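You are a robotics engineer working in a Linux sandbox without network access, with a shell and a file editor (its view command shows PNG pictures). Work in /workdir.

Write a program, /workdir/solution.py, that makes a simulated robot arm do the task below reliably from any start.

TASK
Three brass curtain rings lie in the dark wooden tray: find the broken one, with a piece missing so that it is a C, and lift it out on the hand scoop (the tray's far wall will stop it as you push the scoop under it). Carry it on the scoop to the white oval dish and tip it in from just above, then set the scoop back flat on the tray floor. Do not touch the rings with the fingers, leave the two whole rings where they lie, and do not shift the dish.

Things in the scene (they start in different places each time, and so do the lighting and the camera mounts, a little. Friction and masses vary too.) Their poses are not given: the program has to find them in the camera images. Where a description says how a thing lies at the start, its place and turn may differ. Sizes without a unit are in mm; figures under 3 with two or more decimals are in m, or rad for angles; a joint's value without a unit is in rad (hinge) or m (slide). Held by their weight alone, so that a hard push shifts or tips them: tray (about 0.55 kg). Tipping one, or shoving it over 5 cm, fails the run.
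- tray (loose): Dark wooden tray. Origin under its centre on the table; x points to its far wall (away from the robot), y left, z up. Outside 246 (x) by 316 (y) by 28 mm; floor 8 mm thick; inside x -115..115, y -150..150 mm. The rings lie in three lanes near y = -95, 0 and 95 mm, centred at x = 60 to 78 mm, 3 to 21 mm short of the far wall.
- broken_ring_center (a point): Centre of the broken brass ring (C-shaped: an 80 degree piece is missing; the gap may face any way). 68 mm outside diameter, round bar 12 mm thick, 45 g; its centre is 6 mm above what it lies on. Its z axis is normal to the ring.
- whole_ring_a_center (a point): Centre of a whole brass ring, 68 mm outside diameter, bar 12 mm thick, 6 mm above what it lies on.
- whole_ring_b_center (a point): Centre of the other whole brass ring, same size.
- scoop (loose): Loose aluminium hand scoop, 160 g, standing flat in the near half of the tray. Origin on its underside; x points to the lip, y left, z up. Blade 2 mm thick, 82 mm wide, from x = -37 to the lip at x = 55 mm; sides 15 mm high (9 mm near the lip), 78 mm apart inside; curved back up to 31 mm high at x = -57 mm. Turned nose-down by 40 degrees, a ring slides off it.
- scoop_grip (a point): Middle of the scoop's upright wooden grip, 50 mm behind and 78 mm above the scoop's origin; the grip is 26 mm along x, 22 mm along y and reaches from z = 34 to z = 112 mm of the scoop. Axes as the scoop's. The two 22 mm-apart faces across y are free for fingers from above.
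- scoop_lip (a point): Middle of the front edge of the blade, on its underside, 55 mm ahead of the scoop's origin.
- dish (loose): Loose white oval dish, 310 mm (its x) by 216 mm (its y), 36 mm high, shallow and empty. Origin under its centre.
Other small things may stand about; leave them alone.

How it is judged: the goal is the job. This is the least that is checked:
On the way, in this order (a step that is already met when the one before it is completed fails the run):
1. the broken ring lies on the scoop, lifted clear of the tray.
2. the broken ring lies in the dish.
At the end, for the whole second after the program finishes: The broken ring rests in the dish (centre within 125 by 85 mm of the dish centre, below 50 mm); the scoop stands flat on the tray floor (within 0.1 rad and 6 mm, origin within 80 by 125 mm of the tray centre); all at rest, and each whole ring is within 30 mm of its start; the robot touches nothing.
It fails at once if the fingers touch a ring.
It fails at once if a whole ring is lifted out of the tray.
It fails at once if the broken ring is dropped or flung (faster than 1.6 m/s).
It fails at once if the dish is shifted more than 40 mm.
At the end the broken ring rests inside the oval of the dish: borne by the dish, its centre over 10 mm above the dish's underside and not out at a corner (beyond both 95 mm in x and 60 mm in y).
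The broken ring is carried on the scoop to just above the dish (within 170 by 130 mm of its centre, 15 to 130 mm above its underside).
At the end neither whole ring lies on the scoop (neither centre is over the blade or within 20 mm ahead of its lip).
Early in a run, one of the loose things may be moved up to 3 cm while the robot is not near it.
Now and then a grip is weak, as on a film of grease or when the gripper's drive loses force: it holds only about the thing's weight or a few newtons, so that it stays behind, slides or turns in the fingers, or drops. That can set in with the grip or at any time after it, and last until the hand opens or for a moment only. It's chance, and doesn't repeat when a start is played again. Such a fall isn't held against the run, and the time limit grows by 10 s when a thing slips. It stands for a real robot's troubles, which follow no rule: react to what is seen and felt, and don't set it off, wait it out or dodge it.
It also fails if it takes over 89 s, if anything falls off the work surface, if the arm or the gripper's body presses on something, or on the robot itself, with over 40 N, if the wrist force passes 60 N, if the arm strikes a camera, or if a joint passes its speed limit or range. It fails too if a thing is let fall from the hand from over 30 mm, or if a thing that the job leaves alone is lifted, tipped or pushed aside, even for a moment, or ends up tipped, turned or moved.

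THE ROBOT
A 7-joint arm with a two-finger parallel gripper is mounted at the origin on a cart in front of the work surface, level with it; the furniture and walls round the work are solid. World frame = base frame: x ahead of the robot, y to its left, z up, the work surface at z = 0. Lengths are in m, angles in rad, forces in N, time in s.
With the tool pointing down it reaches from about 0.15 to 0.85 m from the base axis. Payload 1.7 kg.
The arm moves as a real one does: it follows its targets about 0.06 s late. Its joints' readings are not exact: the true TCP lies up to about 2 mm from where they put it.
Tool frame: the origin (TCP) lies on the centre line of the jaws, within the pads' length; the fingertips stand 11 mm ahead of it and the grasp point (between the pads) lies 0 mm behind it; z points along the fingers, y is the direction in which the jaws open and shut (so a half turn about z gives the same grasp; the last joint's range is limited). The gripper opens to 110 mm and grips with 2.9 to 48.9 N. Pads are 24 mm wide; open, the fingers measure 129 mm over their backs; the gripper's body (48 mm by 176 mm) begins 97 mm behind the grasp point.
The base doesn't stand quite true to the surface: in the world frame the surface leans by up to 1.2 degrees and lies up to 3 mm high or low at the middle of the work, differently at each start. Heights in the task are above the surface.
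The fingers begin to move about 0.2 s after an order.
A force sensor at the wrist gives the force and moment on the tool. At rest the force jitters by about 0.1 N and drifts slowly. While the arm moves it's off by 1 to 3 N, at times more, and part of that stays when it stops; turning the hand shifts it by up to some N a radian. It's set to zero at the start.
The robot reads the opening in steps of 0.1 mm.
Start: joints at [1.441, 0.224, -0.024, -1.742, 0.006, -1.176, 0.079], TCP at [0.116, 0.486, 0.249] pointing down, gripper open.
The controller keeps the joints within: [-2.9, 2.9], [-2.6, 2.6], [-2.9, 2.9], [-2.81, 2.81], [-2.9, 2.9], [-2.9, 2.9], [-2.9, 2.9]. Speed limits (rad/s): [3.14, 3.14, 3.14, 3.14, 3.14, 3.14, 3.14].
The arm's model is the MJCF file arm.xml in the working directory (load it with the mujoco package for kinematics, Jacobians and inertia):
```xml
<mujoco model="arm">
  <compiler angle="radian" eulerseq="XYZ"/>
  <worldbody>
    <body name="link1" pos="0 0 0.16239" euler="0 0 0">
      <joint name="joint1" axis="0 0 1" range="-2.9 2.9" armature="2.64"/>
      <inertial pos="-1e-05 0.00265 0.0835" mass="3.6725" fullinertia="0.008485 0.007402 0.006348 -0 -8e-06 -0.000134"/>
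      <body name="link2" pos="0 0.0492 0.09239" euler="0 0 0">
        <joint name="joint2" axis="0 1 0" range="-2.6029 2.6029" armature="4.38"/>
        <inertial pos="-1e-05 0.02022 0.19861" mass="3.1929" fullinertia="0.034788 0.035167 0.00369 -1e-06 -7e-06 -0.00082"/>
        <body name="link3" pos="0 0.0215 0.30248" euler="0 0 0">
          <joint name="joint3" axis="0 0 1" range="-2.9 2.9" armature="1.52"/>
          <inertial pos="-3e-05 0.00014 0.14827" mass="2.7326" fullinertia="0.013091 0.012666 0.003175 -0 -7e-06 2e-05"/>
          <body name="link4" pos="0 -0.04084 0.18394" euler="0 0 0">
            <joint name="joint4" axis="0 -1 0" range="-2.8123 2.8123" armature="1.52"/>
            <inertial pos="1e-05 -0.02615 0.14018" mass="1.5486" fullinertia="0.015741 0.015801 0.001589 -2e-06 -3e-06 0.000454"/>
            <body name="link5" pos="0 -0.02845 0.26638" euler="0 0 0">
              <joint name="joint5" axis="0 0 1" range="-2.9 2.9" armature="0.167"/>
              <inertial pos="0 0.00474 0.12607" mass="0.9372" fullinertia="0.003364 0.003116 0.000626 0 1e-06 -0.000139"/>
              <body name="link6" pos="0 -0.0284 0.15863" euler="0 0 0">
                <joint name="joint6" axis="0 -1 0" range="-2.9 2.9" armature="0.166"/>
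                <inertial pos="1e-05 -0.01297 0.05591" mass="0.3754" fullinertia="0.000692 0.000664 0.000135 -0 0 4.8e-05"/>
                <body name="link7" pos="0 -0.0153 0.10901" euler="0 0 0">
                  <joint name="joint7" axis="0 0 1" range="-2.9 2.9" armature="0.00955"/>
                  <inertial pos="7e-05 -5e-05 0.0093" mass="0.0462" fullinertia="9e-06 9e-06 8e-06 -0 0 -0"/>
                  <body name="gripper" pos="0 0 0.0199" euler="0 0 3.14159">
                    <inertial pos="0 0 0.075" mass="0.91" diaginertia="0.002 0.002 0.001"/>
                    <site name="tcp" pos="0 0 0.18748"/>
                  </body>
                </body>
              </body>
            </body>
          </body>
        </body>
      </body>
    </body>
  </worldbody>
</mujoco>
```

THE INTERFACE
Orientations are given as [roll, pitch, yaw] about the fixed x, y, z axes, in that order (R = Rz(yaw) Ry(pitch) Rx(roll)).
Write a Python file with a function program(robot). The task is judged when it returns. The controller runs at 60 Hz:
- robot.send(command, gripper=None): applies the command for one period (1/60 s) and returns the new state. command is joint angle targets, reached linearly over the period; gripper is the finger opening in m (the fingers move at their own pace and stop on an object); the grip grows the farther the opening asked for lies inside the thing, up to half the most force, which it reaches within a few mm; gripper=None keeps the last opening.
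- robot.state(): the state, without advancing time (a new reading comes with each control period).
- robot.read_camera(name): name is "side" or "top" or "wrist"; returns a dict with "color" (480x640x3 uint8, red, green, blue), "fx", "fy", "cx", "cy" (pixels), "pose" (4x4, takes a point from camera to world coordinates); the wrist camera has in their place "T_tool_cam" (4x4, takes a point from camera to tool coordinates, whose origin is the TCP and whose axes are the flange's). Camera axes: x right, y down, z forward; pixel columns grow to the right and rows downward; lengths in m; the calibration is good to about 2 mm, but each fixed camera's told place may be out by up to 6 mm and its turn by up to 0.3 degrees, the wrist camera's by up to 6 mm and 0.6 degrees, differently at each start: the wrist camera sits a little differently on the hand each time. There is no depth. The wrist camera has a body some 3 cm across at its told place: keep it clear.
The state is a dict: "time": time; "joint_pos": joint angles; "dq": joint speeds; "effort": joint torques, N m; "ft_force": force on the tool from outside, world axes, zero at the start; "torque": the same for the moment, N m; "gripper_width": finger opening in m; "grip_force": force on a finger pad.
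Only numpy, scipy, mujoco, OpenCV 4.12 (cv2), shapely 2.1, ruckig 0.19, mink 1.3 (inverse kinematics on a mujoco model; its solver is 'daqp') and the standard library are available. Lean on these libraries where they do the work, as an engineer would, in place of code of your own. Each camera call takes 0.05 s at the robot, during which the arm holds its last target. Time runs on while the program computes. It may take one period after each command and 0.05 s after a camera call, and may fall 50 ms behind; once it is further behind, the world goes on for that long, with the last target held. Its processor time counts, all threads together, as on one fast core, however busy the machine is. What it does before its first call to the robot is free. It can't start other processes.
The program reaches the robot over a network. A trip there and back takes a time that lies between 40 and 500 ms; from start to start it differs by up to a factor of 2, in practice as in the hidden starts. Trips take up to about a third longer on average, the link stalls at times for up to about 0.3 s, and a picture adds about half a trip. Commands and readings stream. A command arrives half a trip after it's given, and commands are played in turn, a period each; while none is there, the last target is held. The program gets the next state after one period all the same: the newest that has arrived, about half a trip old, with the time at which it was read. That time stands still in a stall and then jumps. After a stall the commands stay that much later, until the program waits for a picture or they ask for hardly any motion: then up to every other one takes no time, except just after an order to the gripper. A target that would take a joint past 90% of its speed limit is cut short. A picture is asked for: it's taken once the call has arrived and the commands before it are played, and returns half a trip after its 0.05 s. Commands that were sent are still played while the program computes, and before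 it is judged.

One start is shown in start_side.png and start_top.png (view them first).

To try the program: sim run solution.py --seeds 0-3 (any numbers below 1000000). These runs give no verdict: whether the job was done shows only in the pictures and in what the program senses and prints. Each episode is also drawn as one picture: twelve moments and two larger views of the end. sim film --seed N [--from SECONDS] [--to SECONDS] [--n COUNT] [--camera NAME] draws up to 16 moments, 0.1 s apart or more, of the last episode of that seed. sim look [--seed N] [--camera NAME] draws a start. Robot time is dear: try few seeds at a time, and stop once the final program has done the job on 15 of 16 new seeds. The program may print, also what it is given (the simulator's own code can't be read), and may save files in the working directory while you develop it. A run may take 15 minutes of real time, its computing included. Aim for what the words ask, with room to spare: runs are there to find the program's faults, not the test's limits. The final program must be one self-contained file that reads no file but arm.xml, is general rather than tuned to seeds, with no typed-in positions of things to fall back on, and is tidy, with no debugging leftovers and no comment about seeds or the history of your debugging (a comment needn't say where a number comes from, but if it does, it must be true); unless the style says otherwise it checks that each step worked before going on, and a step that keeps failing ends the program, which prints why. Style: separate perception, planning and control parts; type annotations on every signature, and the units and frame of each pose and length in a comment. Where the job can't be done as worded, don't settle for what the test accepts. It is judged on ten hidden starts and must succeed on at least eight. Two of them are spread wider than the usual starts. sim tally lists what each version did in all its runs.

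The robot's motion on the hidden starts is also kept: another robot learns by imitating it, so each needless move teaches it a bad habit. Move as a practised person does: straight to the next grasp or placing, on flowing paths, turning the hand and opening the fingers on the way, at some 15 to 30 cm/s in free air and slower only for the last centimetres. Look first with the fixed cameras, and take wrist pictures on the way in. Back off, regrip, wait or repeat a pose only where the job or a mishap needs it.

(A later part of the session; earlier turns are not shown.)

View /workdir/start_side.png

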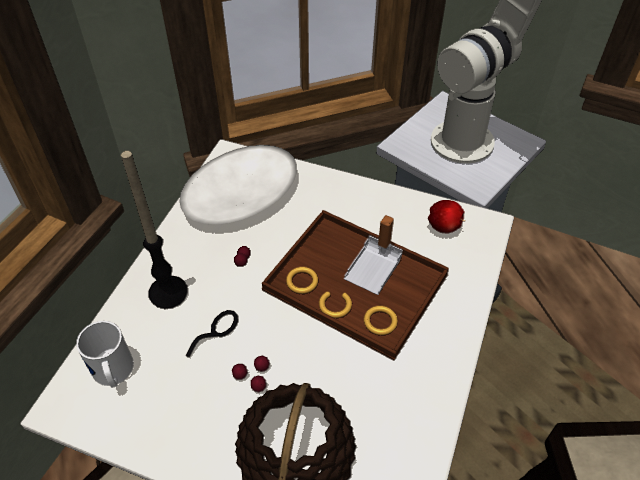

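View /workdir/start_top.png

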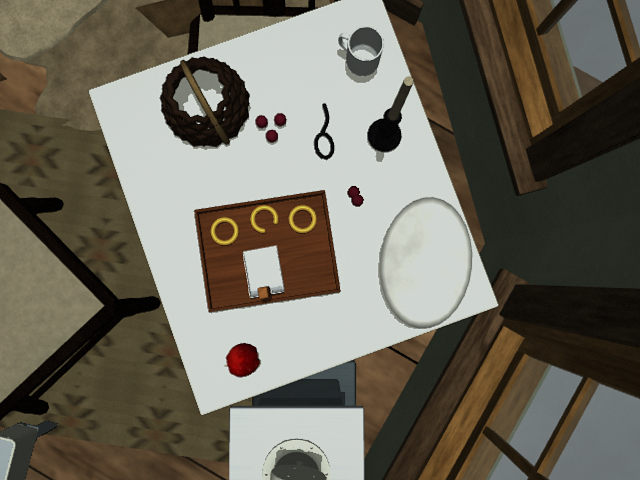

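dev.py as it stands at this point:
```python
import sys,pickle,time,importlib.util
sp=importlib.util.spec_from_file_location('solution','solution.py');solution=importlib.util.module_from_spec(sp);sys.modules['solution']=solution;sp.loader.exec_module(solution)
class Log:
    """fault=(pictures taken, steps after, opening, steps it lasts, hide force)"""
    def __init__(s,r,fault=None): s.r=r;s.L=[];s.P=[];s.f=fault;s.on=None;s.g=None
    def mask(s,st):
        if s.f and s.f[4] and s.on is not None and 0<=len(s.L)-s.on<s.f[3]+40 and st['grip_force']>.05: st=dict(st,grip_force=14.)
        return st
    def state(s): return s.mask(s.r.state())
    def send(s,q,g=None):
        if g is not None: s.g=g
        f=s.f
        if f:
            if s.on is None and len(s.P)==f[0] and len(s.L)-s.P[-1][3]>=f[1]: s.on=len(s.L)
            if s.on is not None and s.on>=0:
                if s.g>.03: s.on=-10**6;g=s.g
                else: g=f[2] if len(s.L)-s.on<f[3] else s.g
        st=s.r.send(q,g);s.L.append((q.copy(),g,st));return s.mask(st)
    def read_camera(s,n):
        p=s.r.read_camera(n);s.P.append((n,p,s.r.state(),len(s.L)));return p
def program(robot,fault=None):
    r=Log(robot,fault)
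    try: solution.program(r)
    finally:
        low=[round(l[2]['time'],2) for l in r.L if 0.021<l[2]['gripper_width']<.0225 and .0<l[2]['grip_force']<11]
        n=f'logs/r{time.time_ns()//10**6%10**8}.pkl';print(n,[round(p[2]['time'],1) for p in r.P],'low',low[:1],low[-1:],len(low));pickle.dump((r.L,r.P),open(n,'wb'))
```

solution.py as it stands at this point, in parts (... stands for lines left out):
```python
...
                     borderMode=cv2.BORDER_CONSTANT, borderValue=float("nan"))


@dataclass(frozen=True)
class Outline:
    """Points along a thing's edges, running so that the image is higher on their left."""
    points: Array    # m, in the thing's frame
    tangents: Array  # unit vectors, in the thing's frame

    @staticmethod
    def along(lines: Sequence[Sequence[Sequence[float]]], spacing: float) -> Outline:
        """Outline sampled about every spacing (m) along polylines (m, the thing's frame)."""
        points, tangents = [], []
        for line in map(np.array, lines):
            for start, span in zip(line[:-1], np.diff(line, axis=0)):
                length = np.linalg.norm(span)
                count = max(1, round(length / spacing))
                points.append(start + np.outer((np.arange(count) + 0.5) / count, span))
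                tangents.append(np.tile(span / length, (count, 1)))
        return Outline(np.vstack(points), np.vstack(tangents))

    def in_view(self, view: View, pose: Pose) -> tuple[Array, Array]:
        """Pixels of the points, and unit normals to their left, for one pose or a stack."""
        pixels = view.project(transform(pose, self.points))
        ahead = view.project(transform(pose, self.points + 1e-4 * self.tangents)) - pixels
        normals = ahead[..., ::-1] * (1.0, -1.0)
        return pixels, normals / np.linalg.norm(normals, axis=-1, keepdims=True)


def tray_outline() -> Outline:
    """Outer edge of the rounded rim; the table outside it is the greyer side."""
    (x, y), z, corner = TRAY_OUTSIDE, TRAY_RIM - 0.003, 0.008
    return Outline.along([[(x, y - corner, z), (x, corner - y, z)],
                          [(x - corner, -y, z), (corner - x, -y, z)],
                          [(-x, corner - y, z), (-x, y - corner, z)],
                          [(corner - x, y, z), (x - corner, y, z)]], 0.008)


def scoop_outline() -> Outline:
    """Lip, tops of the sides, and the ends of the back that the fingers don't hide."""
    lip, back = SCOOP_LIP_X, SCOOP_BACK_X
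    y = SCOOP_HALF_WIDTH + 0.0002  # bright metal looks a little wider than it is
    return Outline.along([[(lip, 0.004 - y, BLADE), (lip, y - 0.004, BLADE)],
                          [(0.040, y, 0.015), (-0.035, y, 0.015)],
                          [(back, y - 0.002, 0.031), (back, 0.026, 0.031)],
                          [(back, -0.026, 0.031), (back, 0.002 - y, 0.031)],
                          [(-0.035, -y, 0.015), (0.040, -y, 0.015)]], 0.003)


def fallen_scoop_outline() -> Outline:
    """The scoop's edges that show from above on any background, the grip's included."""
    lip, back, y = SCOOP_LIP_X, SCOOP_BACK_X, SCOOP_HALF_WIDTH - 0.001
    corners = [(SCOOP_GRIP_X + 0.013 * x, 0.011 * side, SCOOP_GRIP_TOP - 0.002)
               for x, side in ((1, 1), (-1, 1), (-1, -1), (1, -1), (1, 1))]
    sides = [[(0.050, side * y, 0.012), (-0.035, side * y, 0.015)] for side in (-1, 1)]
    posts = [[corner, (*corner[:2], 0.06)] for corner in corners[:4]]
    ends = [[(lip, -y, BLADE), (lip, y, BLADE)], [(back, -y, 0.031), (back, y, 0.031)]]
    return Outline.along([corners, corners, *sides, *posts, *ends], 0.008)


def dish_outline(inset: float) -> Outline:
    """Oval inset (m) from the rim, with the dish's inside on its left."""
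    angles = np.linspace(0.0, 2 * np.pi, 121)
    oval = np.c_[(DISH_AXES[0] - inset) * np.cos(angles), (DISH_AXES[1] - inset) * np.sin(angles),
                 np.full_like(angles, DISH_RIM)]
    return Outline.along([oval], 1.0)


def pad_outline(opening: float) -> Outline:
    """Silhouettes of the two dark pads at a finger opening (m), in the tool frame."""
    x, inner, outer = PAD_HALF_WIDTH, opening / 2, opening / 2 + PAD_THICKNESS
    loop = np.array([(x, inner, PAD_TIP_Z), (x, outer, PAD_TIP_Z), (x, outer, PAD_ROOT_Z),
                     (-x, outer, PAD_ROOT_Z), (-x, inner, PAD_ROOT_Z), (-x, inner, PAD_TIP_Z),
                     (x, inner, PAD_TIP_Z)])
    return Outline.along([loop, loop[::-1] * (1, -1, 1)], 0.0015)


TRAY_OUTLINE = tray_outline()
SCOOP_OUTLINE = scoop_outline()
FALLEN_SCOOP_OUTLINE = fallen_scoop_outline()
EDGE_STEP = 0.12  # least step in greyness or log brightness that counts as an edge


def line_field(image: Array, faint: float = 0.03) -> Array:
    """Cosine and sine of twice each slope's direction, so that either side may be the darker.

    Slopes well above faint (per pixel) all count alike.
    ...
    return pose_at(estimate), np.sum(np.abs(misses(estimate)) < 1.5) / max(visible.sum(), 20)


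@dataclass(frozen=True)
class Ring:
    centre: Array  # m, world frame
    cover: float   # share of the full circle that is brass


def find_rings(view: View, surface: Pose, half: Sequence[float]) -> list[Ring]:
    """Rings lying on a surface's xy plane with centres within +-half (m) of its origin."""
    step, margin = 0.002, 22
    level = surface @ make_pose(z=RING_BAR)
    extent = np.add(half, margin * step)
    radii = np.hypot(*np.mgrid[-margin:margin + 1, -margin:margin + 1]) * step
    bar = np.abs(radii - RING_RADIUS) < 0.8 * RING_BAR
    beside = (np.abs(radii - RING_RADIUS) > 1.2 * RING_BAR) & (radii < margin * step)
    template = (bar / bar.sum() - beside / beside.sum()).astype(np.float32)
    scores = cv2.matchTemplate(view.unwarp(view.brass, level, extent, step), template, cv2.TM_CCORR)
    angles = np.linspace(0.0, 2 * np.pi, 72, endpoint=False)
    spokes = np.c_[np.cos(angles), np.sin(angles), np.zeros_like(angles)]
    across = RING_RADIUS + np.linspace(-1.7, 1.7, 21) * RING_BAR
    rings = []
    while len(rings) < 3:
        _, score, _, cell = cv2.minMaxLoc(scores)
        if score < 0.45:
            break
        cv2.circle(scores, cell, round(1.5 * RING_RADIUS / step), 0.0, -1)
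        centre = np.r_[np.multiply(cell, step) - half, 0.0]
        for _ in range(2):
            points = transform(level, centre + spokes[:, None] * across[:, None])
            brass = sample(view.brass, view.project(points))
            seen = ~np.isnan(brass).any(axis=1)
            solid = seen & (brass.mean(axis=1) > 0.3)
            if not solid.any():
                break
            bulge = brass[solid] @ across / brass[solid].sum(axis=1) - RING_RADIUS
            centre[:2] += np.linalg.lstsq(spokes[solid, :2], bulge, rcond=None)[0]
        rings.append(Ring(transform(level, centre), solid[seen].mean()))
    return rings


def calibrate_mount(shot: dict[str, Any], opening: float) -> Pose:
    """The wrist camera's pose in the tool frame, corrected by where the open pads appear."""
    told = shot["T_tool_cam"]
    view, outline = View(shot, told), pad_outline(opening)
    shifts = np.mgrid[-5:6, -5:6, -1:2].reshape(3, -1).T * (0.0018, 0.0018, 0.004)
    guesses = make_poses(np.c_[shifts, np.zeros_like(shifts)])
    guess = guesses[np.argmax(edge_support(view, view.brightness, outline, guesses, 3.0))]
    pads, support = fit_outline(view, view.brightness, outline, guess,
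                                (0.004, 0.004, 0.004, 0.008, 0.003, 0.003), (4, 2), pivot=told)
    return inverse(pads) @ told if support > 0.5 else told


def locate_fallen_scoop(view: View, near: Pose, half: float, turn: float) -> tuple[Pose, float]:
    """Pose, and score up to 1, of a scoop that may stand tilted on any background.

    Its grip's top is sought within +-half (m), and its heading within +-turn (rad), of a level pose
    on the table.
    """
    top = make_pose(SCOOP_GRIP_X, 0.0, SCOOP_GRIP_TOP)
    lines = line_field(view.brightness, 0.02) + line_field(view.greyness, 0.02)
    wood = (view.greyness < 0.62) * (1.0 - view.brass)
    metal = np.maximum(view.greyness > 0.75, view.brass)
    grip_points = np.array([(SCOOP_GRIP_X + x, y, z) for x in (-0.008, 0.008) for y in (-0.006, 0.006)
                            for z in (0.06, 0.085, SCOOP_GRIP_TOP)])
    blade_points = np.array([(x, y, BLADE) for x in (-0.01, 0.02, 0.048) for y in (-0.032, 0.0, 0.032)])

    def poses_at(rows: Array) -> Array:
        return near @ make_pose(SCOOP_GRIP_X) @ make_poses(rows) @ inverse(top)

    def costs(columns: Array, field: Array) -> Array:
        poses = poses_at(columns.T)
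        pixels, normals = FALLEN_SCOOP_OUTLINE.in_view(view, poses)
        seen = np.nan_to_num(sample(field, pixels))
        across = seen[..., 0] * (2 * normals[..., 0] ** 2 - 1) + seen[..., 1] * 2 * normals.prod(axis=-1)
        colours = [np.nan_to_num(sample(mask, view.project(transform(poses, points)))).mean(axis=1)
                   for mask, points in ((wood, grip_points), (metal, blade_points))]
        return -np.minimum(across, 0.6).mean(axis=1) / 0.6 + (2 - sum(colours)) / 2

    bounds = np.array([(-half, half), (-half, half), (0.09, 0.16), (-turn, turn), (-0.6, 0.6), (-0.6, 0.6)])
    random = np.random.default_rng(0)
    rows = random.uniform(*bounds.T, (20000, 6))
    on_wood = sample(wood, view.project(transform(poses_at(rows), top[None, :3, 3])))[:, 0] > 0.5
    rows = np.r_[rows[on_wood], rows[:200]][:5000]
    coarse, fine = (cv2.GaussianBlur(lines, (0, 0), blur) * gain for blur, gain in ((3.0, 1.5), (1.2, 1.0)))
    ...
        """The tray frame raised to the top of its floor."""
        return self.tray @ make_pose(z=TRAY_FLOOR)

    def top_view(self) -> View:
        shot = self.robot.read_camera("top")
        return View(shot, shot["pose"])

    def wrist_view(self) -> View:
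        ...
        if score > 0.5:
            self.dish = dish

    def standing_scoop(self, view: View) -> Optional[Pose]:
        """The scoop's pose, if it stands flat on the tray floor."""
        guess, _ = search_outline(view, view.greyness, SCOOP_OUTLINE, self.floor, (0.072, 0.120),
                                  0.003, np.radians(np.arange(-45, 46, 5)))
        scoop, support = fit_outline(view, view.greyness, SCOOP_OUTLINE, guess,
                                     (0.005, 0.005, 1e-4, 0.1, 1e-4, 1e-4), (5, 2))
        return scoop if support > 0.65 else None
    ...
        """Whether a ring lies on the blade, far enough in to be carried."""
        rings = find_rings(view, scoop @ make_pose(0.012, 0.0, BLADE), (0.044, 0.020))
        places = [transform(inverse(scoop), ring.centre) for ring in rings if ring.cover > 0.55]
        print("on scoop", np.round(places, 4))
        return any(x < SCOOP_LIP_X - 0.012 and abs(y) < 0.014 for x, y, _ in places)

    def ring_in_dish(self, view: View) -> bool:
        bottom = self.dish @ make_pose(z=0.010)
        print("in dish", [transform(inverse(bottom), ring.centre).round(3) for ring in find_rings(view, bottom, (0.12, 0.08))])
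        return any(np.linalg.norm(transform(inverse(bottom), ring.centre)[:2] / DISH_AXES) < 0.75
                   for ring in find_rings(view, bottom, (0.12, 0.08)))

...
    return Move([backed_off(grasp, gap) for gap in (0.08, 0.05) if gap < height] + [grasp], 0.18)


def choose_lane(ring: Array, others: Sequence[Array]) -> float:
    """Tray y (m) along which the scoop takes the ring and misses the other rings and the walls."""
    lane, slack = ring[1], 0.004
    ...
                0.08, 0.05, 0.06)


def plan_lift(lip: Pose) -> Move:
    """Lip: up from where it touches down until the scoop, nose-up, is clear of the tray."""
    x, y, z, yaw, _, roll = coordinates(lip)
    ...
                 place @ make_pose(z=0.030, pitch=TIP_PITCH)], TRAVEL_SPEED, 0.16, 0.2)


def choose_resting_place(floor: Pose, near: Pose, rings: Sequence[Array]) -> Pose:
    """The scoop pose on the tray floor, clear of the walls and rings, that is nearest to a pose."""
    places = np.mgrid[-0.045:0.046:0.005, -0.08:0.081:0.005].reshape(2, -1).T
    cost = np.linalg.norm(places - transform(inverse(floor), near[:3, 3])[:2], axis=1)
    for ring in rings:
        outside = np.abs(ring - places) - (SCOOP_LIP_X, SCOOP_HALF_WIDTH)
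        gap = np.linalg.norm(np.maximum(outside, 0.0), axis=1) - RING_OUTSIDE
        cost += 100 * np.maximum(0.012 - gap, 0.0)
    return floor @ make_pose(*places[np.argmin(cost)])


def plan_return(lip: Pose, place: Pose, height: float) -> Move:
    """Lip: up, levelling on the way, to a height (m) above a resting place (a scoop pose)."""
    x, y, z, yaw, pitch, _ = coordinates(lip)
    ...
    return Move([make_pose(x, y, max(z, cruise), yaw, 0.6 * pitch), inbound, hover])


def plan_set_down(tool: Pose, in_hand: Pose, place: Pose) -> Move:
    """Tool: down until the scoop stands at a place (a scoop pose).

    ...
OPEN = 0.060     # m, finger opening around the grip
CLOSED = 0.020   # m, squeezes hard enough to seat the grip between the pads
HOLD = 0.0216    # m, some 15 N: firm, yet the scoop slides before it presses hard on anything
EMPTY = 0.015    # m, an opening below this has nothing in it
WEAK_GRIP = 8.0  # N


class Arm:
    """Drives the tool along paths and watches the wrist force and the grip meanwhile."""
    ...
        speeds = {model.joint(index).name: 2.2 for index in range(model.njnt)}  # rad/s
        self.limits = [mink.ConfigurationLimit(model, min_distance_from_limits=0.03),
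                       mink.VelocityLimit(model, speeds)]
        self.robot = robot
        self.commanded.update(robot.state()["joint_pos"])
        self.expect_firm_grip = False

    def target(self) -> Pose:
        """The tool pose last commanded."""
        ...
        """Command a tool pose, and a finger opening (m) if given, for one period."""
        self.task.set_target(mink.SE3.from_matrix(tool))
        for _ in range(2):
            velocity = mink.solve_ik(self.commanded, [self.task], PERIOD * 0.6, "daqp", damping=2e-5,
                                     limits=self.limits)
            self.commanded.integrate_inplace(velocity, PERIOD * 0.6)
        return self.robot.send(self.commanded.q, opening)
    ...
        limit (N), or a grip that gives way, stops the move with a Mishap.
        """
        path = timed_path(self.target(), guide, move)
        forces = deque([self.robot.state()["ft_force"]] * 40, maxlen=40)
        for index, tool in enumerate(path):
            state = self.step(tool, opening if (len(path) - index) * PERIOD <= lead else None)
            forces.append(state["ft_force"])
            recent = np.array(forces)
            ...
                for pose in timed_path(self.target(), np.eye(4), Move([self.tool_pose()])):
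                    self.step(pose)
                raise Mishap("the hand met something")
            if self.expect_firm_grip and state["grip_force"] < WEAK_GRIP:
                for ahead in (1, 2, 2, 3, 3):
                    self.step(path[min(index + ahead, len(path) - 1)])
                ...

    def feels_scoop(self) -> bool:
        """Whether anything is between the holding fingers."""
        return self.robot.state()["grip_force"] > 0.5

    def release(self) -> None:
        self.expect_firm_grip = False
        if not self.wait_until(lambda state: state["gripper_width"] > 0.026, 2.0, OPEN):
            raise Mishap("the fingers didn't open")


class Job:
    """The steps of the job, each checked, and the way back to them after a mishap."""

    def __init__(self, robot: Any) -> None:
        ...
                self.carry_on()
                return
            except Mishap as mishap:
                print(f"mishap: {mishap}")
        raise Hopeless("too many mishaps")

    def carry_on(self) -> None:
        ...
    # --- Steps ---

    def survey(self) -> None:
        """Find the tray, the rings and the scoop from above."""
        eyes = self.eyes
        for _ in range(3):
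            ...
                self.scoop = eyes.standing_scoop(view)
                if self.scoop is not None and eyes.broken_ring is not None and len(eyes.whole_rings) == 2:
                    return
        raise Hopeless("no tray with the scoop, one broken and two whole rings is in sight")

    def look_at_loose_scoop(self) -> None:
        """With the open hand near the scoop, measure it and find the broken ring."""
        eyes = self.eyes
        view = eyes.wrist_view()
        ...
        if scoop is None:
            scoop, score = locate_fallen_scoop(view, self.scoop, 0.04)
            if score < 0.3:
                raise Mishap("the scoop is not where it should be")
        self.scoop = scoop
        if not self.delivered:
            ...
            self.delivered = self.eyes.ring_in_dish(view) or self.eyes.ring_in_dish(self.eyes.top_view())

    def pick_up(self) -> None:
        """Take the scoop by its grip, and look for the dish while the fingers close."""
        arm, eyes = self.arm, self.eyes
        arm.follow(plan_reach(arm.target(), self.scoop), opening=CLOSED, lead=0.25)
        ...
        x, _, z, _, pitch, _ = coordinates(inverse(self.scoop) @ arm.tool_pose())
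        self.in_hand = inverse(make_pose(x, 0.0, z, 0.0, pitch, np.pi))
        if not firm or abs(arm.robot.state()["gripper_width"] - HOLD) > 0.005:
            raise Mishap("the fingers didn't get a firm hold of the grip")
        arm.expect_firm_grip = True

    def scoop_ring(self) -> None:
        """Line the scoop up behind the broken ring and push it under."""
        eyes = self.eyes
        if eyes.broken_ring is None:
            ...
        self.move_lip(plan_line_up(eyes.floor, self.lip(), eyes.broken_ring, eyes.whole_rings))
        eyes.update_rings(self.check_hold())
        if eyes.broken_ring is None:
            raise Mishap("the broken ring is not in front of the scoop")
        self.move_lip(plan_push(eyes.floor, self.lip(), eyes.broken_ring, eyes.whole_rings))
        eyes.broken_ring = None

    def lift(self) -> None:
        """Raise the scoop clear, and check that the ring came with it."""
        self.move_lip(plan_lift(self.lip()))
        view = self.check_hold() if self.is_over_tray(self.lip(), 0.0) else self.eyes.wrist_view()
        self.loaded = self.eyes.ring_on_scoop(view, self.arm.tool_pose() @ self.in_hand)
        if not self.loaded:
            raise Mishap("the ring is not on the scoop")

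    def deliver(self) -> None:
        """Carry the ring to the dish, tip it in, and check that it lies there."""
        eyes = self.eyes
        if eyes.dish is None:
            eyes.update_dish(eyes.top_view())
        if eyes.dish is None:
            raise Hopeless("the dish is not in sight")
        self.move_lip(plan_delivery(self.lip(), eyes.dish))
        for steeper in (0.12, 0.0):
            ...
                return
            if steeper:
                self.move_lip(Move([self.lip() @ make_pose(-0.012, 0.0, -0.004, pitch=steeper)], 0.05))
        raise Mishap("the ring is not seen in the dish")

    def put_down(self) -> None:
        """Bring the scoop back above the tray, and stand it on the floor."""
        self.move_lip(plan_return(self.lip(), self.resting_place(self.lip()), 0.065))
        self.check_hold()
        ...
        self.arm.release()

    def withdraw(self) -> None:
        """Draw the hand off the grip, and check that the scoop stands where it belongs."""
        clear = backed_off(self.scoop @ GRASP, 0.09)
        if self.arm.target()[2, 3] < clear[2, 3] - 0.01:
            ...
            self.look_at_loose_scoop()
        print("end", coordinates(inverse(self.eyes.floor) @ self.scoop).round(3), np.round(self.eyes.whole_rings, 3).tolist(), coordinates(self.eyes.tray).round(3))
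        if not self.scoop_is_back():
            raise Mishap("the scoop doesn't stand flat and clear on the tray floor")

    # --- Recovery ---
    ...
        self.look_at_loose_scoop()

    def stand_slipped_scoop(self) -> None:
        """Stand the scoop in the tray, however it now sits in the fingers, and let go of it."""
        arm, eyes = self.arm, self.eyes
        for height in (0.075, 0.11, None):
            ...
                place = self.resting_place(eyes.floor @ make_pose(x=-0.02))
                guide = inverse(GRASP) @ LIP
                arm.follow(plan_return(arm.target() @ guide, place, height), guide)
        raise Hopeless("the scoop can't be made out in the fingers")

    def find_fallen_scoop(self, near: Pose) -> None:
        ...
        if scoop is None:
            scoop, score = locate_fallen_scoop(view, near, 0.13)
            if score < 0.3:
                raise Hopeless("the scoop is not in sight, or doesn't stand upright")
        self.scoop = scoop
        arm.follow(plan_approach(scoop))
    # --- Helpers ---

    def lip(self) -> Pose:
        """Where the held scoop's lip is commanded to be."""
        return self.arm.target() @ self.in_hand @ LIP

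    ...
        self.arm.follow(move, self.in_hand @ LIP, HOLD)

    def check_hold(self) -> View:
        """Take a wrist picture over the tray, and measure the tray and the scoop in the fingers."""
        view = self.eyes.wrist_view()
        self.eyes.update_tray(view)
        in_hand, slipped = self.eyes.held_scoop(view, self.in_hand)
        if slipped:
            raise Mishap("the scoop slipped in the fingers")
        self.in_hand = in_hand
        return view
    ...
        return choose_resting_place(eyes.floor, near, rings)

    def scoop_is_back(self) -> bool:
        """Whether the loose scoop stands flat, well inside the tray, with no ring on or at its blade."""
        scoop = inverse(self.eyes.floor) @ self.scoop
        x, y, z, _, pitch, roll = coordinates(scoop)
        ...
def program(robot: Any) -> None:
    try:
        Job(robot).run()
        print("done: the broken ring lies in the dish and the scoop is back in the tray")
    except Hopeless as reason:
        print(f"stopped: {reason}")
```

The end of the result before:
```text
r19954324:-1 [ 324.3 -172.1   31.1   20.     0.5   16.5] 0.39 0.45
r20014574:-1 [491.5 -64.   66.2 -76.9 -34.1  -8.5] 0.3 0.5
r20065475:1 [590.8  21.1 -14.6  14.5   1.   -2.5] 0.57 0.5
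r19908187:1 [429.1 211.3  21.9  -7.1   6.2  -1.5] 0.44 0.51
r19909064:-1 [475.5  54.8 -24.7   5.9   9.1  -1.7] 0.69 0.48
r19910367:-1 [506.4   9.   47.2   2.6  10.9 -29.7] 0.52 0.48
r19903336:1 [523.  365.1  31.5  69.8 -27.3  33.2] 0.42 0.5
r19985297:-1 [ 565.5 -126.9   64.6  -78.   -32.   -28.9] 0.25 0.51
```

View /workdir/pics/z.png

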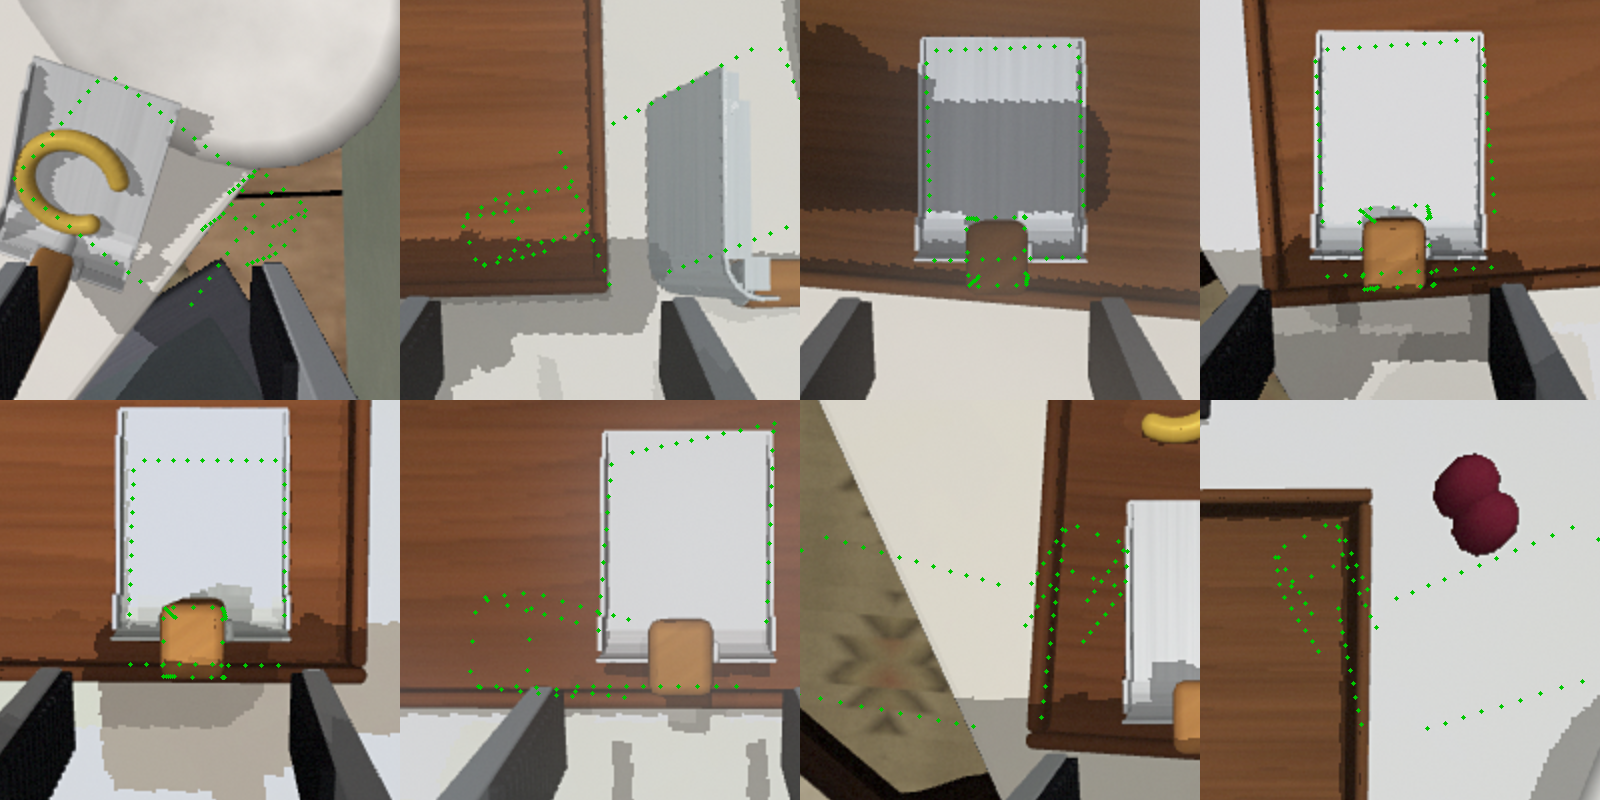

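```bash
cd /workdir; python - <<'E'
s=open('part2.py').read()
a=s.index("def choose_lane(");b=s.index("def plan_lift(")
s=s[:a]+'''@dataclass(frozen=True)
class Lane:
    """A straight run along the tray floor that pushes the broken ring to a wall."""
    frame: Pose     # on the floor at the tray's middle, x towards that wall
    half: Array     # m, the floor's half sizes along the frame's x and y
    ring: Array     # m, xy of the broken ring's centre in the frame
    others: Array   # m, the same for the whole rings

    @cached_property
    def y(self) -> float:
        """The run's y (m): in line with the ring, but off the other rings and the side walls."""
        offsets = self.ring[1] - self.others[:, 1]
        overlaps = np.clip(SCOOP_HALF_WIDTH + RING_OUTSIDE + 0.003 - np.abs(offsets), 0.0, 0.004)
        limit = self.half[1] - SCOOP_HALF_WIDTH - 0.003
        return float(np.clip(self.ring[1] + np.sign(offsets) @ overlaps, -limit, limit))

    @property
    def start(self) -> float:
        """Where (x in m) the lip comes down behind the ring."""
        return self.ring[0] - RING_OUTSIDE - 0.012

    def pitch(self, x: float) -> float:
        """Pitch with the lip on the floor at x (m); steeper where the back overhangs the wall."""
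        room = x + self.half[0]
        if room > SCOOP_LIP_X - SCOOP_BACK_X + 0.004:
            return DIG_PITCH
        return float(np.arctan2(TRAY_RIM - TRAY_FLOOR + 0.008, min(room, 0.09)))

    def trouble(self) -> float:
        """How far (m) whole rings reach into the run, plus a little for a steep start."""
        reach = SCOOP_HALF_WIDTH + RING_OUTSIDE - np.abs(self.others[:, 1] - self.y)
        ahead = self.others[:, 0] > self.start - 0.15
        return np.sum(np.maximum(reach - 0.004, 0.0) * ahead) + max(self.pitch(self.start) - 0.55, 0.0) / 20

    def lip(self, x: float, z: float, pitch: float) -> Pose:
        """Lip pose on the run at x, and z above the floor (m)."""
        return self.frame @ make_pose(x, self.y, z, pitch=pitch)


def lanes(floor: Pose, ring: Array, others: Sequence[Array]) -> list[Lane]:
    """Runs to the far wall and to each side wall (rings: m, xy in the tray frame)."""
    turns = [make_pose(yaw=yaw) for yaw in (0.0, np.pi / 2, -np.pi / 2)]
    return [Lane(floor @ turn, np.abs(TRAY_INSIDE @ turn[:2, :2]), ring @ turn[:2, :2],
                 np.array(others) @ turn[:2, :2]) for turn in turns]


def choose_lane(options: Sequence[Lane]) -> int:
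    """Index of the run to take: the far wall's, unless the ring has strayed to where it is blocked."""
    return int(np.argmin([lane.trouble() + (0.003 + lane.pitch(lane.start) / 1000) * (index > 0)
                          for index, lane in enumerate(options)]))


def plan_line_up(lane: Lane, lip: Pose) -> Move:
    """Lip: to just above the floor, a little short of the ring.

    Where the way is free it never goes down, so a scoop that has slid can't be pressed on the floor.
    """
    x, y, z, yaw, _, _ = coordinates(inverse(lane.frame) @ lip)
    reach = SCOOP_HALF_WIDTH + RING_OUTSIDE
    passed = [other[0] for other in lane.others if min(y, lane.y) - reach < other[1] < max(y, lane.y) + reach]
    goal = min([lane.ring[0], *passed]) - RING_OUTSIDE - 0.012
    on_floor = z < 0.005 and abs(y) < lane.half[1] and abs(yaw) < 0.5
    if on_floor and lane.pitch(min(goal, x + 0.01)) == DIG_PITCH and x < goal + 0.007:
        return Move([lane.frame @ make_pose(x, y, 0.009, yaw), lane.lip(goal, 0.009, DIG_PITCH)], 0.22)
    above, low = (lane.lip(lane.start, height, lane.pitch(lane.start)) for height in (0.07, 0.025))
    return Move([raised_to(lip, above[2, 3]), above, low], 0.2)


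def plan_push(lane: Lane, lip: Pose) -> Move:
    """Lip: down to the floor and along it, under the ring, until just short of the wall.

    It aims a little into the floor: the scoop gives in the fingers, which keeps the lip down.
    """
    x = min(transform(inverse(lane.frame), lip[:3, 3])[0], lane.start + 0.004)
    poses = [lane.lip(x + ahead, -0.001, lane.pitch(x)) for ahead in (0.002, 0.012)]
    if lane.pitch(x) > DIG_PITCH:
        clear = 0.13 - lane.half[0]
        poses += [lane.lip(clear, -0.001, lane.pitch(clear - 0.04)), lane.lip(clear + 0.02, -0.001, DIG_PITCH)]
    return Move([*poses, lane.lip(lane.half[0] - 0.006, -0.002, DIG_PITCH)], 0.08, 0.05, 0.06)


'''+s[b:]
a=s.index("def plan_return(");b=s.index("def plan_set_down(")
s=s[:a]+'''def plan_return(tool: Pose, place: Pose, height: float) -> Move:
    """Tool: levelling the scoop on the way, to a height (m) above a resting place (a scoop pose)."""
    hover = place @ make_pose(z=height) @ GRASP
    cruise = max(hover[2, 3], (place @ GRASP)[2, 3] + CARRY_HEIGHT - 0.015)
    x, y, z, yaw, pitch, roll = coordinates(tool)
    outbound = make_pose(x, y, max(z, cruise), yaw, (pitch + coordinates(hover)[4]) / 2, roll)
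    inbound = raised_to(hover, cruise)
    inbound[:2, 3] += 0.15 * (tool[:2, 3] - hover[:2, 3])
    return Move([outbound, inbound, hover])


'''+s[b:]
s=s.replace('''    def top_view(self) -> View:
        shot = self.robot.read_camera("top")
''','''    def fixed_view(self, name: str) -> View:
        shot = self.robot.read_camera(name)
''')
s=s.replace('''    def standing_scoop(self, view: View) -> Optional[Pose]:
        """The scoop's pose, if it stands flat on the tray floor."""
        guess, _ = search_outline(view, view.greyness, SCOOP_OUTLINE, self.floor, (0.072, 0.120),
                                  0.003, np.radians(np.arange(-45, 46, 5)))
''','''    def standing_scoop(self, view: View, like: Pose) -> Optional[Pose]:
        """The scoop's pose, if it stands flat on the tray floor, headed about like a given pose."""
        yaws = coordinates(inverse(self.tray) @ like)[3] + np.radians(np.arange(-45, 46, 5))
        guess, _ = search_outline(view, view.greyness, SCOOP_OUTLINE, self.floor, (0.078, 0.120),
                                  0.003, yaws)
''')
s=s.replace('''        self.robot = robot
        self.commanded.update(robot.state()["joint_pos"])
        self.expect_firm_grip = False
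''','''        self.elbow = mink.PostureTask(model, cost=[0, 0, 0.03, 0, 0, 0, 0], gain=0.01)
        self.elbow.set_target(np.zeros(model.nq))  # keeps the arm in one upright plane
        self.robot = robot
        self.commanded.update(robot.state()["joint_pos"])
        self.least_grip = 0.0  # N; a move stops if the grip falls below it
''')
s=s.replace('''mink.solve_ik(self.commanded, [self.task], PERIOD * 0.6, "daqp", damping=2e-5,
                                     limits=self.limits)''','''mink.solve_ik(self.commanded, [self.task, self.elbow], PERIOD * 0.6, "daqp",
                                     damping=2e-5, limits=self.limits)''')
s=s.replace('''if self.expect_firm_grip and state["grip_force"] < WEAK_GRIP:''','''grips.append(state["grip_force"])
            if len(grips) == grips.maxlen and max(grips) < self.least_grip:''')
s=s.replace("maxlen=40)\n","maxlen=40)\n        grips: deque[float] = deque(maxlen=3)\n")
s=s.replace("WEAK_GRIP = 8.0  # N\n","WEAK_GRIP = 8.0  # N\nNO_GRIP = 0.05   # N\n").replace("EMPTY = 0.015    # m, an opening below this has nothing in it\n","")
s=s.replace('''        return self.robot.state()["grip_force"] > 0.5
''','''        return self.wait_until(lambda state: state["grip_force"] > NO_GRIP, 0.3)
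''').replace("        self.expect_firm_grip = False\n","        self.least_grip = 0.0\n")
s=s.replace("np.mgrid[-0.045:0.046:0.005, -0.08:0.081:0.005]","np.mgrid[-0.045:0.046:0.005, -0.1:0.101:0.005]").replace('''    for ring in rings:
        outside''','''    cost += 2 * np.maximum(np.abs(places[:, 1]) - 0.08, 0.0)
    for ring in rings:
        outside''')
open('part2.py','w').write(s)
E
cat > part3.py <<'E'


# ------------------------------------------------------------------------------------------------
# The job
# ------------------------------------------------------------------------------------------------

MAX_MISHAPS = 5


class Job:
    """The steps of the job, each checked, and the way back to them after a mishap."""

    def __init__(self, robot: Any) -> None:
        self.arm = Arm(robot)
        self.eyes = Eyes(robot, self.arm.tool_pose)
        self.scoop: Pose = np.eye(4)         # where the scoop stood when last out of the hand
        self.in_hand: Optional[Pose] = None  # the scoop in the tool frame, while it is held
        self.loaded = False                  # the broken ring lies on the scoop
        self.delivered = False               # the broken ring lies in the dish

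    def run(self) -> None:
        self.survey()
        for mishaps in range(MAX_MISHAPS + 1):
            try:
                if mishaps:
                    self.recover()
                else:
                    self.arm.follow(plan_approach(self.scoop), opening=OPEN)
                self.look_at_loose_scoop()
                self.carry_on()
                return
            except Mishap as mishap:
                print(f"mishap: {mishap}", self.arm.robot.state()["time"])
        raise Hopeless("too many mishaps")

    def carry_on(self) -> None:
        """Do what is left of the job, starting with the open hand near the loose scoop."""
        if not (self.delivered and self.scoop_is_back()):
            self.pick_up()
            if not self.delivered:
                if not self.loaded:
                    self.scoop_ring()
                self.lift()
                self.deliver()
            self.put_down()
        self.withdraw()

    # --- Steps ---

    def survey(self) -> None:
        """Find the tray, the rings and the scoop from above."""
        eyes = self.eyes
        for _ in range(3):
            view = eyes.fixed_view("top")
            eyes.whole_rings.clear()
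            if eyes.find_tray(view):
                eyes.update_rings(view)
                scoop = eyes.standing_scoop(view, eyes.tray)
                if scoop is not None and eyes.broken_ring is not None and len(eyes.whole_rings) == 2:
                    self.scoop = scoop
                    return
        raise Hopeless("no tray with the scoop, one broken and two whole rings is in sight")

    def look_at_loose_scoop(self) -> None:
        """With the open hand near the scoop, measure it and find the broken ring."""
        eyes = self.eyes
        view, scoop = eyes.wrist_view(), None
        if self.is_over_tray(self.scoop, 0.03):
            eyes.update_tray(view)
            scoop = eyes.standing_scoop(view, self.scoop)
        if scoop is None:
            raise Mishap("the scoop is not where it should be")
        self.scoop = scoop
        if not self.delivered and not self.find_broken_ring(view, scoop):
            raise Hopeless("the broken ring is not on the scoop, in the tray or in the dish")

    def find_broken_ring(self, view: View, scoop: Pose) -> bool:
        """Look for it on the scoop, in the tray and in the dish; the fixed cameras help if need be."""
        eyes = self.eyes
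        eyes.update_rings(view)
        self.loaded = eyes.ring_on_scoop(view, scoop)
        if self.loaded:
            eyes.broken_ring = None
            return True
        for camera in (None, "side", "top"):
            if camera:
                view = eyes.fixed_view(camera)
                eyes.update_rings(view)
            self.delivered = eyes.broken_ring is None and eyes.ring_in_dish(view)
            if self.delivered or eyes.broken_ring is not None:
                return True
        return False

    def pick_up(self) -> None:
        """Take the scoop by its grip, and look for the dish while the fingers close."""
        arm, eyes = self.arm, self.eyes
        arm.follow(plan_reach(arm.target(), self.scoop), opening=CLOSED, lead=0.25)
        if eyes.dish is None:
            eyes.update_dish(eyes.fixed_view("top"))
        firm = arm.wait_until(lambda state: state["grip_force"] > WEAK_GRIP, 1.2)
        if not firm or abs(arm.robot.state()["gripper_width"] - HOLD) > 0.005:
            raise Mishap("the fingers didn't get a firm hold of the grip")
        x, _, z, _, pitch, _ = coordinates(inverse(self.scoop) @ arm.tool_pose())
        self.in_hand = inverse(make_pose(x, 0.0, z, 0.0, pitch, np.pi))  # the pads centre and square it
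        arm.least_grip = WEAK_GRIP

    def scoop_ring(self) -> None:
        """Line the scoop up behind the broken ring and push it under."""
        eyes = self.eyes
        options = lanes(eyes.floor, eyes.broken_ring, eyes.whole_rings)
        choice = choose_lane(options)
        lane = options[choice]
        self.move_lip(plan_line_up(lane, self.lip()))
        if lane.pitch(lane.start) == DIG_PITCH:  # else the scoop hides the ring and the tray
            eyes.update_rings(self.check_hold())
            if eyes.broken_ring is None:
                raise Mishap("the broken ring is not in front of the scoop")
            lane = lanes(eyes.floor, eyes.broken_ring, eyes.whole_rings)[choice]
        self.move_lip(plan_push(lane, self.lip()))

    def lift(self) -> None:
        """Raise the scoop clear, and check that the ring came with it."""
        self.move_lip(plan_lift(self.lip()))
        over_tray = self.is_over_tray(self.arm.target() @ self.in_hand, 0.01)
        view = self.check_hold() if over_tray else self.eyes.wrist_view()
        self.loaded = self.eyes.ring_on_scoop(view, self.arm.tool_pose() @ self.in_hand)
        if not self.loaded:
            raise Mishap("the ring is not on the scoop")
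        self.eyes.broken_ring = None

    def deliver(self) -> None:
        """Carry the ring to the dish, tip it in, and check that it lies there."""
        eyes = self.eyes
        if eyes.dish is None:
            eyes.update_dish(eyes.fixed_view("top"))
        if eyes.dish is None:
            raise Hopeless("the dish is not in sight")
        self.move_lip(plan_delivery(self.lip(), eyes.dish))
        view = eyes.wrist_view()
        if eyes.ring_on_scoop(view, self.arm.tool_pose() @ self.in_hand):
            self.move_lip(Move([self.lip() @ make_pose(-0.012, 0.0, -0.004, pitch=0.15)], 0.05))
            view = eyes.wrist_view()
        self.delivered = eyes.ring_in_dish(view)
        if not self.delivered:
            raise Mishap("the ring is not seen in the dish")

    def put_down(self) -> None:
        """Bring the scoop back above the tray, and stand it on the floor."""
        self.arm.follow(plan_return(self.arm.target(), self.resting_place(self.lip()), 0.065), opening=HOLD)
        self.check_hold()
        self.set_down(self.resting_place(self.arm.target() @ self.in_hand))

    def set_down(self, place: Pose) -> None:
        self.arm.least_grip = 0.0
        self.arm.follow(plan_set_down(self.arm.target(), self.in_hand, place), force_limit=15.0)
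        self.scoop, self.in_hand = place, None
        self.arm.release()

    def withdraw(self) -> None:
        """Draw the hand off the grip, and check that the scoop stands where it belongs."""
        if self.arm.target()[2, 3] < (self.scoop @ GRASP)[2, 3] + 0.08:
            self.arm.follow(Move([backed_off(self.arm.target(), 0.09)]))
            self.look_at_loose_scoop()
        print("end", coordinates(inverse(self.eyes.floor) @ self.scoop).round(3), np.round(self.eyes.whole_rings, 3).tolist(), coordinates(self.eyes.tray).round(3))
        if not self.scoop_is_back():
            raise Mishap("the scoop doesn't stand flat and clear on the tray floor")

    # --- Recovery ---

    def recover(self) -> None:
        """Get to where the scoop stands loose with the open hand near it."""
        if self.in_hand is not None and self.arm.feels_scoop():
            self.stand_slipped_scoop()
        elif self.in_hand is not None:
            self.scoop, self.in_hand = self.arm.tool_pose() @ inverse(GRASP), None
            self.find_fallen_scoop()
        else:
            self.find_fallen_scoop()

    def stand_slipped_scoop(self) -> None:
        """Stand the scoop in the tray, however it now sits in the fingers, and let go of it."""
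        arm, eyes = self.arm, self.eyes
        arm.least_grip = NO_GRIP
        for height in (0.075, 0.11, None):
            over_tray = self.is_over_tray(arm.target() @ inverse(GRASP), 0.0)
            if over_tray:
                view = eyes.wrist_view()
                in_hand, _ = eyes.held_scoop(view, inverse(GRASP))
                if in_hand is not None:
                    self.in_hand, scoop = in_hand, arm.tool_pose() @ in_hand
                    eyes.update_tray(view)
                    x, y, z, yaw, _, _ = coordinates(inverse(eyes.floor) @ scoop @ LIP)
                    print("lip", x, y, z, yaw)
                    standing = eyes.floor @ make_pose(x, y, yaw=yaw) @ inverse(LIP)
                    if z < 0.01 and fits_in_tray(eyes.floor, standing):
                        self.set_down(standing)
                        return
                    if z > 0.024 or height is None:
                        if not self.delivered:
                            self.find_broken_ring(view, scoop)
                        self.set_down(self.resting_place(scoop))
                        return
            elif not self.delivered:
                eyes.update_rings(eyes.fixed_view("top"))
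            if height is not None:
                place = self.resting_place(eyes.floor @ make_pose(x=-0.02))
                arm.follow(plan_return(arm.target(), place, height if over_tray else 0.11), opening=HOLD)
        raise Hopeless("the scoop can't be made out in the fingers")

    def find_fallen_scoop(self) -> None:
        """Open and raise the hand, find the scoop near where it was, and bring the hand above it."""
        arm, eyes = self.arm, self.eyes
        x, y, _, yaw, _, _ = coordinates(self.scoop)
        near = make_pose(x, y, eyes.tray[2, 3], yaw)
        lookout = backed_off(near @ GRASP, 0.16)
        arm.release()
        arm.follow(Move([raised_to(arm.target(), lookout[2, 3]), lookout]))
        view = eyes.wrist_view()
        scoop = eyes.standing_scoop(view, near)
        if scoop is None:
            eyes.fixed_view("top"), eyes.fixed_view("side")
            raise Hopeless("the scoop is not in sight, or doesn't stand upright")
        self.scoop = scoop
        arm.follow(plan_approach(scoop))

    # --- Helpers ---

    def lip(self) -> Pose:
        """Where the held scoop's lip is commanded to be."""
        return self.arm.target() @ self.in_hand @ LIP

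    def move_lip(self, move: Move) -> None:
        self.arm.follow(move, self.in_hand @ LIP, HOLD)

    def check_hold(self) -> View:
        """Take a wrist picture over the tray, and measure the tray and the scoop in the fingers."""
        view = self.eyes.wrist_view()
        self.eyes.update_tray(view)
        in_hand, slipped = self.eyes.held_scoop(view, self.in_hand)
        if slipped:
            raise Mishap("the scoop slipped in the fingers")
        self.in_hand = in_hand
        return view

    def is_over_tray(self, scoop: Pose, margin: float) -> bool:
        """Whether a scoop has the tray's floor under it, give or take a margin (m)."""
        x, y, _ = transform(inverse(self.eyes.tray), scoop[:3, 3])
        return abs(x) < TRAY_INSIDE[0] - 0.035 + margin and abs(y) < TRAY_INSIDE[1] - 0.035 + margin

    def resting_place(self, near: Pose) -> Pose:
        eyes = self.eyes
        rings = eyes.whole_rings + ([] if eyes.broken_ring is None else [eyes.broken_ring])
        return choose_resting_place(eyes.floor, near, rings)

    def scoop_is_back(self) -> bool:
        """Whether the loose scoop stands flat, well inside the tray, with no ring on or at its blade."""
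        scoop = inverse(self.eyes.floor) @ self.scoop
        x, y, z, _, pitch, roll = coordinates(scoop)
        rings = [transform(inverse(scoop), np.r_[ring, 0.0]) for ring in self.eyes.whole_rings]
        return (abs(x) < 0.07 and abs(y) < 0.115 and abs(z) < 0.004 and np.hypot(pitch, roll) < 0.05
                and all(ahead > SCOOP_LIP_X + 0.028 or abs(aside) > 0.06 for ahead, aside, _ in rings))


def program(robot: Any) -> None:
    try:
        Job(robot).run()
        print("done: the broken ring lies in the dish and the scoop is back in the tray")
    except Hopeless as reason:
        print(f"stopped: {reason}")
E
python - <<'E'
s=open('/workdir/part2.py').read()
s=s.replace('''def choose_resting_place(''','''def fits_in_tray(floor: Pose, scoop: Pose) -> bool:
    """Whether a scoop standing at the pose is inside the tray's walls."""
    corners = np.array([(x, side * SCOOP_HALF_WIDTH, 0.0)
                        for x in (SCOOP_BACK_X, SCOOP_LIP_X) for side in (-1, 1)])
    return bool(np.all(np.abs(transform(inverse(floor) @ scoop, corners)[:, :2]) < np.add(TRAY_INSIDE, 0.002)))


def choose_resting_place(''')
s=s.replace('''        bottom = self.dish @ make_pose(z=0.010)
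        print("in dish", [transform(inverse(bottom), ring.centre).round(3) for ring in find_rings(view, bottom, (0.12, 0.08))])
''','''        if self.dish is None:
            return False
        bottom = self.dish @ make_pose(z=0.010)
        print("in dish", [transform(inverse(bottom), ring.centre).round(3) for ring in find_rings(view, bottom, (0.12, 0.08))])
''').replace('''        print("on scoop", np.round(places, 4))
''','''        if places: print("on scoop", np.round(places, 4))
''')
s=s.replace('''    def ring_in_dish(self, view: View) -> bool:
        if self.dish''','''    def ring_in_dish(self, view: View) -> bool:
        """Whether a ring lies well inside the dish's oval."""
        if self.dish''')
open('/workdir/part2.py','w').write(s)
s=open('/workdir/part3.py').read()
s=s.replace("self.delivered = eyes.broken_ring is None and eyes.ring_in_dish(view)","self.delivered = eyes.broken_ring is None and eyes.ring_in_dish(view)")
open('/workdir/part3.py','w').write(s)
E
cat part1.py part2.py part3.py > solution.py; sim run dev.py --seeds 15-22 | grep -v drawn
```

```text
seed 15: ran (19.07 s, 0.34 s of it while the program computed)
  peaks (forces smoothed over 0.04 s; joint_speed as a share of its limit): {'wrist_N': 3.53, 'joint_speed': 0.43}
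  printed:
    held 0.96 [ 0.7 -1.  -0.7 -0.5  0.1 -0. ]
    held 0.8 [ 1.2  0.9  1.5  0.4 -1.  -0. ]
    on scoop [[0.0255 0.0064 0.008 ]]
    in dish [array([0.005, 0.002, 0.006])]
    held 0.96 [ 0.   0.1  0.3  0.  -0.3 -0. ]
    end [-0.046 -0.08  -0.    -0.002 -0.    -0.   ] [[0.063, 0.002], [0.073, -0.098]] [ 0.557  0.161 -0.003 -0.009  0.009  0.016]
    done: the broken ring lies in the dish and the scoop is back in the tray
    logs/r20267198.pkl [0.3, 2.9, 4.4, 5.6, 8.6, 12.4, 14.9, 17.6] low [11.78] [11.78] 1
seed 16: ran (18.14 s, 0.33 s of it while the program computed)
  peaks (forces smoothed over 0.04 s; joint_speed as a share of its limit): {'wrist_N': 3.39, 'joint_speed': 0.43}
  printed:
    held 0.96 [ 0.  -0.8 -0.8 -0.4  0.   0. ]
    held 0.81 [ 1.3  0.7  1.8  0.3 -1.2 -0. ]
    on scoop [[ 0.0256 -0.0044  0.008 ]]
    in dish [array([ 0.001, -0.005,  0.006])]
    held 0.98 [-0.   0.   0.2  0.  -0.4 -0. ]
    end [-0.04  -0.08  -0.    -0.001  0.    -0.   ] [[0.06, 0.097], [0.062, -0.093]] [ 0.604  0.09  -0.002 -0.066  0.01  -0.009]
    done: the broken ring lies in the dish and the scoop is back in the tray
    logs/r20258370.pkl [0.3, 3.4, 4.8, 5.9, 8.6, 11.8, 13.9, 16.6] low [4.87] [4.87] 1
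seed 17: ran (16.67 s, 0.34 s of it while the program computed)
  peaks (forces smoothed over 0.04 s; joint_speed as a share of its limit): {'wrist_N': 3.6, 'joint_speed': 0.4}
  printed:
    held 0.96 [ 0.2 -0.6 -1.1 -0.4  0.1  0. ]
    held 0.82 [ 1.2  0.4  1.8  0.2 -1.7 -0. ]
    on scoop [[ 0.0259 -0.0044  0.008 ]]
    in dish [array([ 0.015, -0.004,  0.006])]
    held 0.96 [-0.2  0.  -0.2  0.  -0.3  0. ]
    end [-0.04  -0.08  -0.     0.002  0.     0.   ] [[0.072, 0.09], [0.063, -0.002]] [ 0.553  0.132  0.002 -0.059  0.002  0.015]
    done: the broken ring lies in the dish and the scoop is back in the tray
    logs/r20254358.pkl [0.2, 3.0, 4.3, 5.3, 8.0, 10.7, 12.7, 15.2] low [] [] 0
seed 18: ran (18.92 s, 0.31 s of it while the program computed)
  peaks (forces smoothed over 0.04 s; joint_speed as a share of its limit): {'wrist_N': 3.31, 'joint_speed': 0.37}
  printed:
    held 0.98 [ 0.1 -0.4 -0.6 -0.1 -0.1 -0. ]
    held 0.81 [ 1.2  0.2  1.9  0.  -1.4  0. ]
    on scoop [[0.0258 0.0047 0.008 ]]
    in dish [array([-0.001,  0.008,  0.006])]
    held 0.98 [-0.1  0.1 -0.1  0.  -0.   0. ]
    end [-0.045 -0.08  -0.    -0.003 -0.     0.   ] [[0.071, 0.003], [0.067, -0.093]] [ 0.553  0.122  0.    -0.075 -0.01   0.004]
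    done: the broken ring lies in the dish and the scoop is back in the tray
    logs/r20260759.pkl [0.3, 3.4, 4.8, 6.6, 9.2, 12.7, 14.8, 17.4] low [] [] 0
seed 19: ran (17.0 s, 0.33 s of it while the program computed)
  peaks (forces smoothed over 0.04 s; joint_speed as a share of its limit): {'wrist_N': 3.42, 'joint_speed': 0.4}
  printed:
    held 0.96 [-0.1 -0.5 -0.4 -0.2 -0.  -0. ]
    held 0.84 [ 1.5  0.1  2.2 -0.  -1.4  0. ]
    on scoop [[ 0.0311 -0.0024  0.008 ]]
    in dish [array([ 0.01 , -0.001,  0.006])]
    held 0.96 [-0.1  0.1 -0.   0.  -0.2  0. ]
    end [-0.044 -0.079  0.    -0.    -0.     0.   ] [[0.067, -0.094], [0.065, 0.098]] [ 0.568  0.163  0.001 -0.185 -0.008  0.012]
    done: the broken ring lies in the dish and the scoop is back in the tray
    logs/r20289044.pkl [0.2, 2.9, 4.2, 5.3, 7.9, 11.1, 13.0, 15.6] low [] [] 0
seed 20: ran (17.57 s, 0.33 s of it while the program computed)
  peaks (forces smoothed over 0.04 s; joint_speed as a share of its limit): {'wrist_N': 2.95, 'joint_speed': 0.43}
  printed:
    held 0.96 [ 0.1 -0.9 -0.9 -0.4 -0.2  0. ]
    held 0.78 [ 0.9  0.7  1.5  0.4 -1.  -0. ]
    on scoop [[ 0.0259 -0.0006  0.008 ]]
    in dish [array([-0.004,  0.007,  0.006])]
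    held 0.96 [ 0.   0.   0.1 -0.  -0.4 -0. ]
    end [-0.04  -0.08  -0.    -0.002 -0.    -0.   ] [[0.065, -0.098], [0.067, -0.003]] [ 0.501  0.15  -0.005  0.002 -0.002 -0.013]
    done: the broken ring lies in the dish and the scoop is back in the tray
    logs/r20288620.pkl [0.2, 2.9, 4.2, 5.6, 8.2, 11.6, 13.7, 16.1] low [4.31] [4.31] 1
seed 21: ran (16.7 s, 0.31 s of it while the program computed)
  peaks (forces smoothed over 0.04 s; joint_speed as a share of its limit): {'wrist_N': 9.09, 'joint_speed': 0.4}
  printed:
    held 0.96 [-0.2 -0.7 -0.8 -0.3  0.4 -0. ]
    held 0.81 [ 0.7  0.6  1.   0.4 -0.7 -0. ]
    on scoop [[0.0257 0.0011 0.008 ]]
    in dish [array([-0.008, -0.002,  0.006])]
    held 0.96 [-0.2 -0.  -0.3 -0.   0.1 -0. ]
    end [-0.005 -0.08   0.    -0.003 -0.     0.   ] [[0.071, 0.003], [0.077, 0.095]] [ 0.49   0.092 -0.001 -0.17   0.02  -0.014]
    done: the broken ring lies in the dish and the scoop is back in the tray
    logs/r20290042.pkl [0.2, 2.5, 3.8, 5.5, 8.1, 10.8, 12.8, 15.3] low [3.92] [3.92] 1
seed 22: ran (17.82 s, 0.31 s of it while the program computed)
  peaks (forces smoothed over 0.04 s; joint_speed as a share of its limit): {'wrist_N': 3.41, 'joint_speed': 0.42}
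  printed:
    held 0.98 [-0.1 -0.7 -0.9 -0.3  0.3 -0. ]
    held 0.8 [ 0.7  0.7  1.4  0.4 -1.1 -0. ]
    on scoop [[ 0.027  -0.0046  0.008 ]]
    in dish [array([-0.006, -0.005,  0.006])]
    held 0.98 [-0.1 -0.  -0.2 -0.  -0.   0. ]
    end [-0.044 -0.08  -0.     0.     0.    -0.   ] [[0.068, -0.095], [0.067, 0.005]] [ 0.577  0.145 -0.005  0.057  0.011 -0.006]
    done: the broken ring lies in the dish and the scoop is back in the tray
    logs/r20299700.pkl [0.3, 2.8, 4.2, 5.5, 8.3, 11.7, 13.8, 16.4] low [] [] 0
8 run
```

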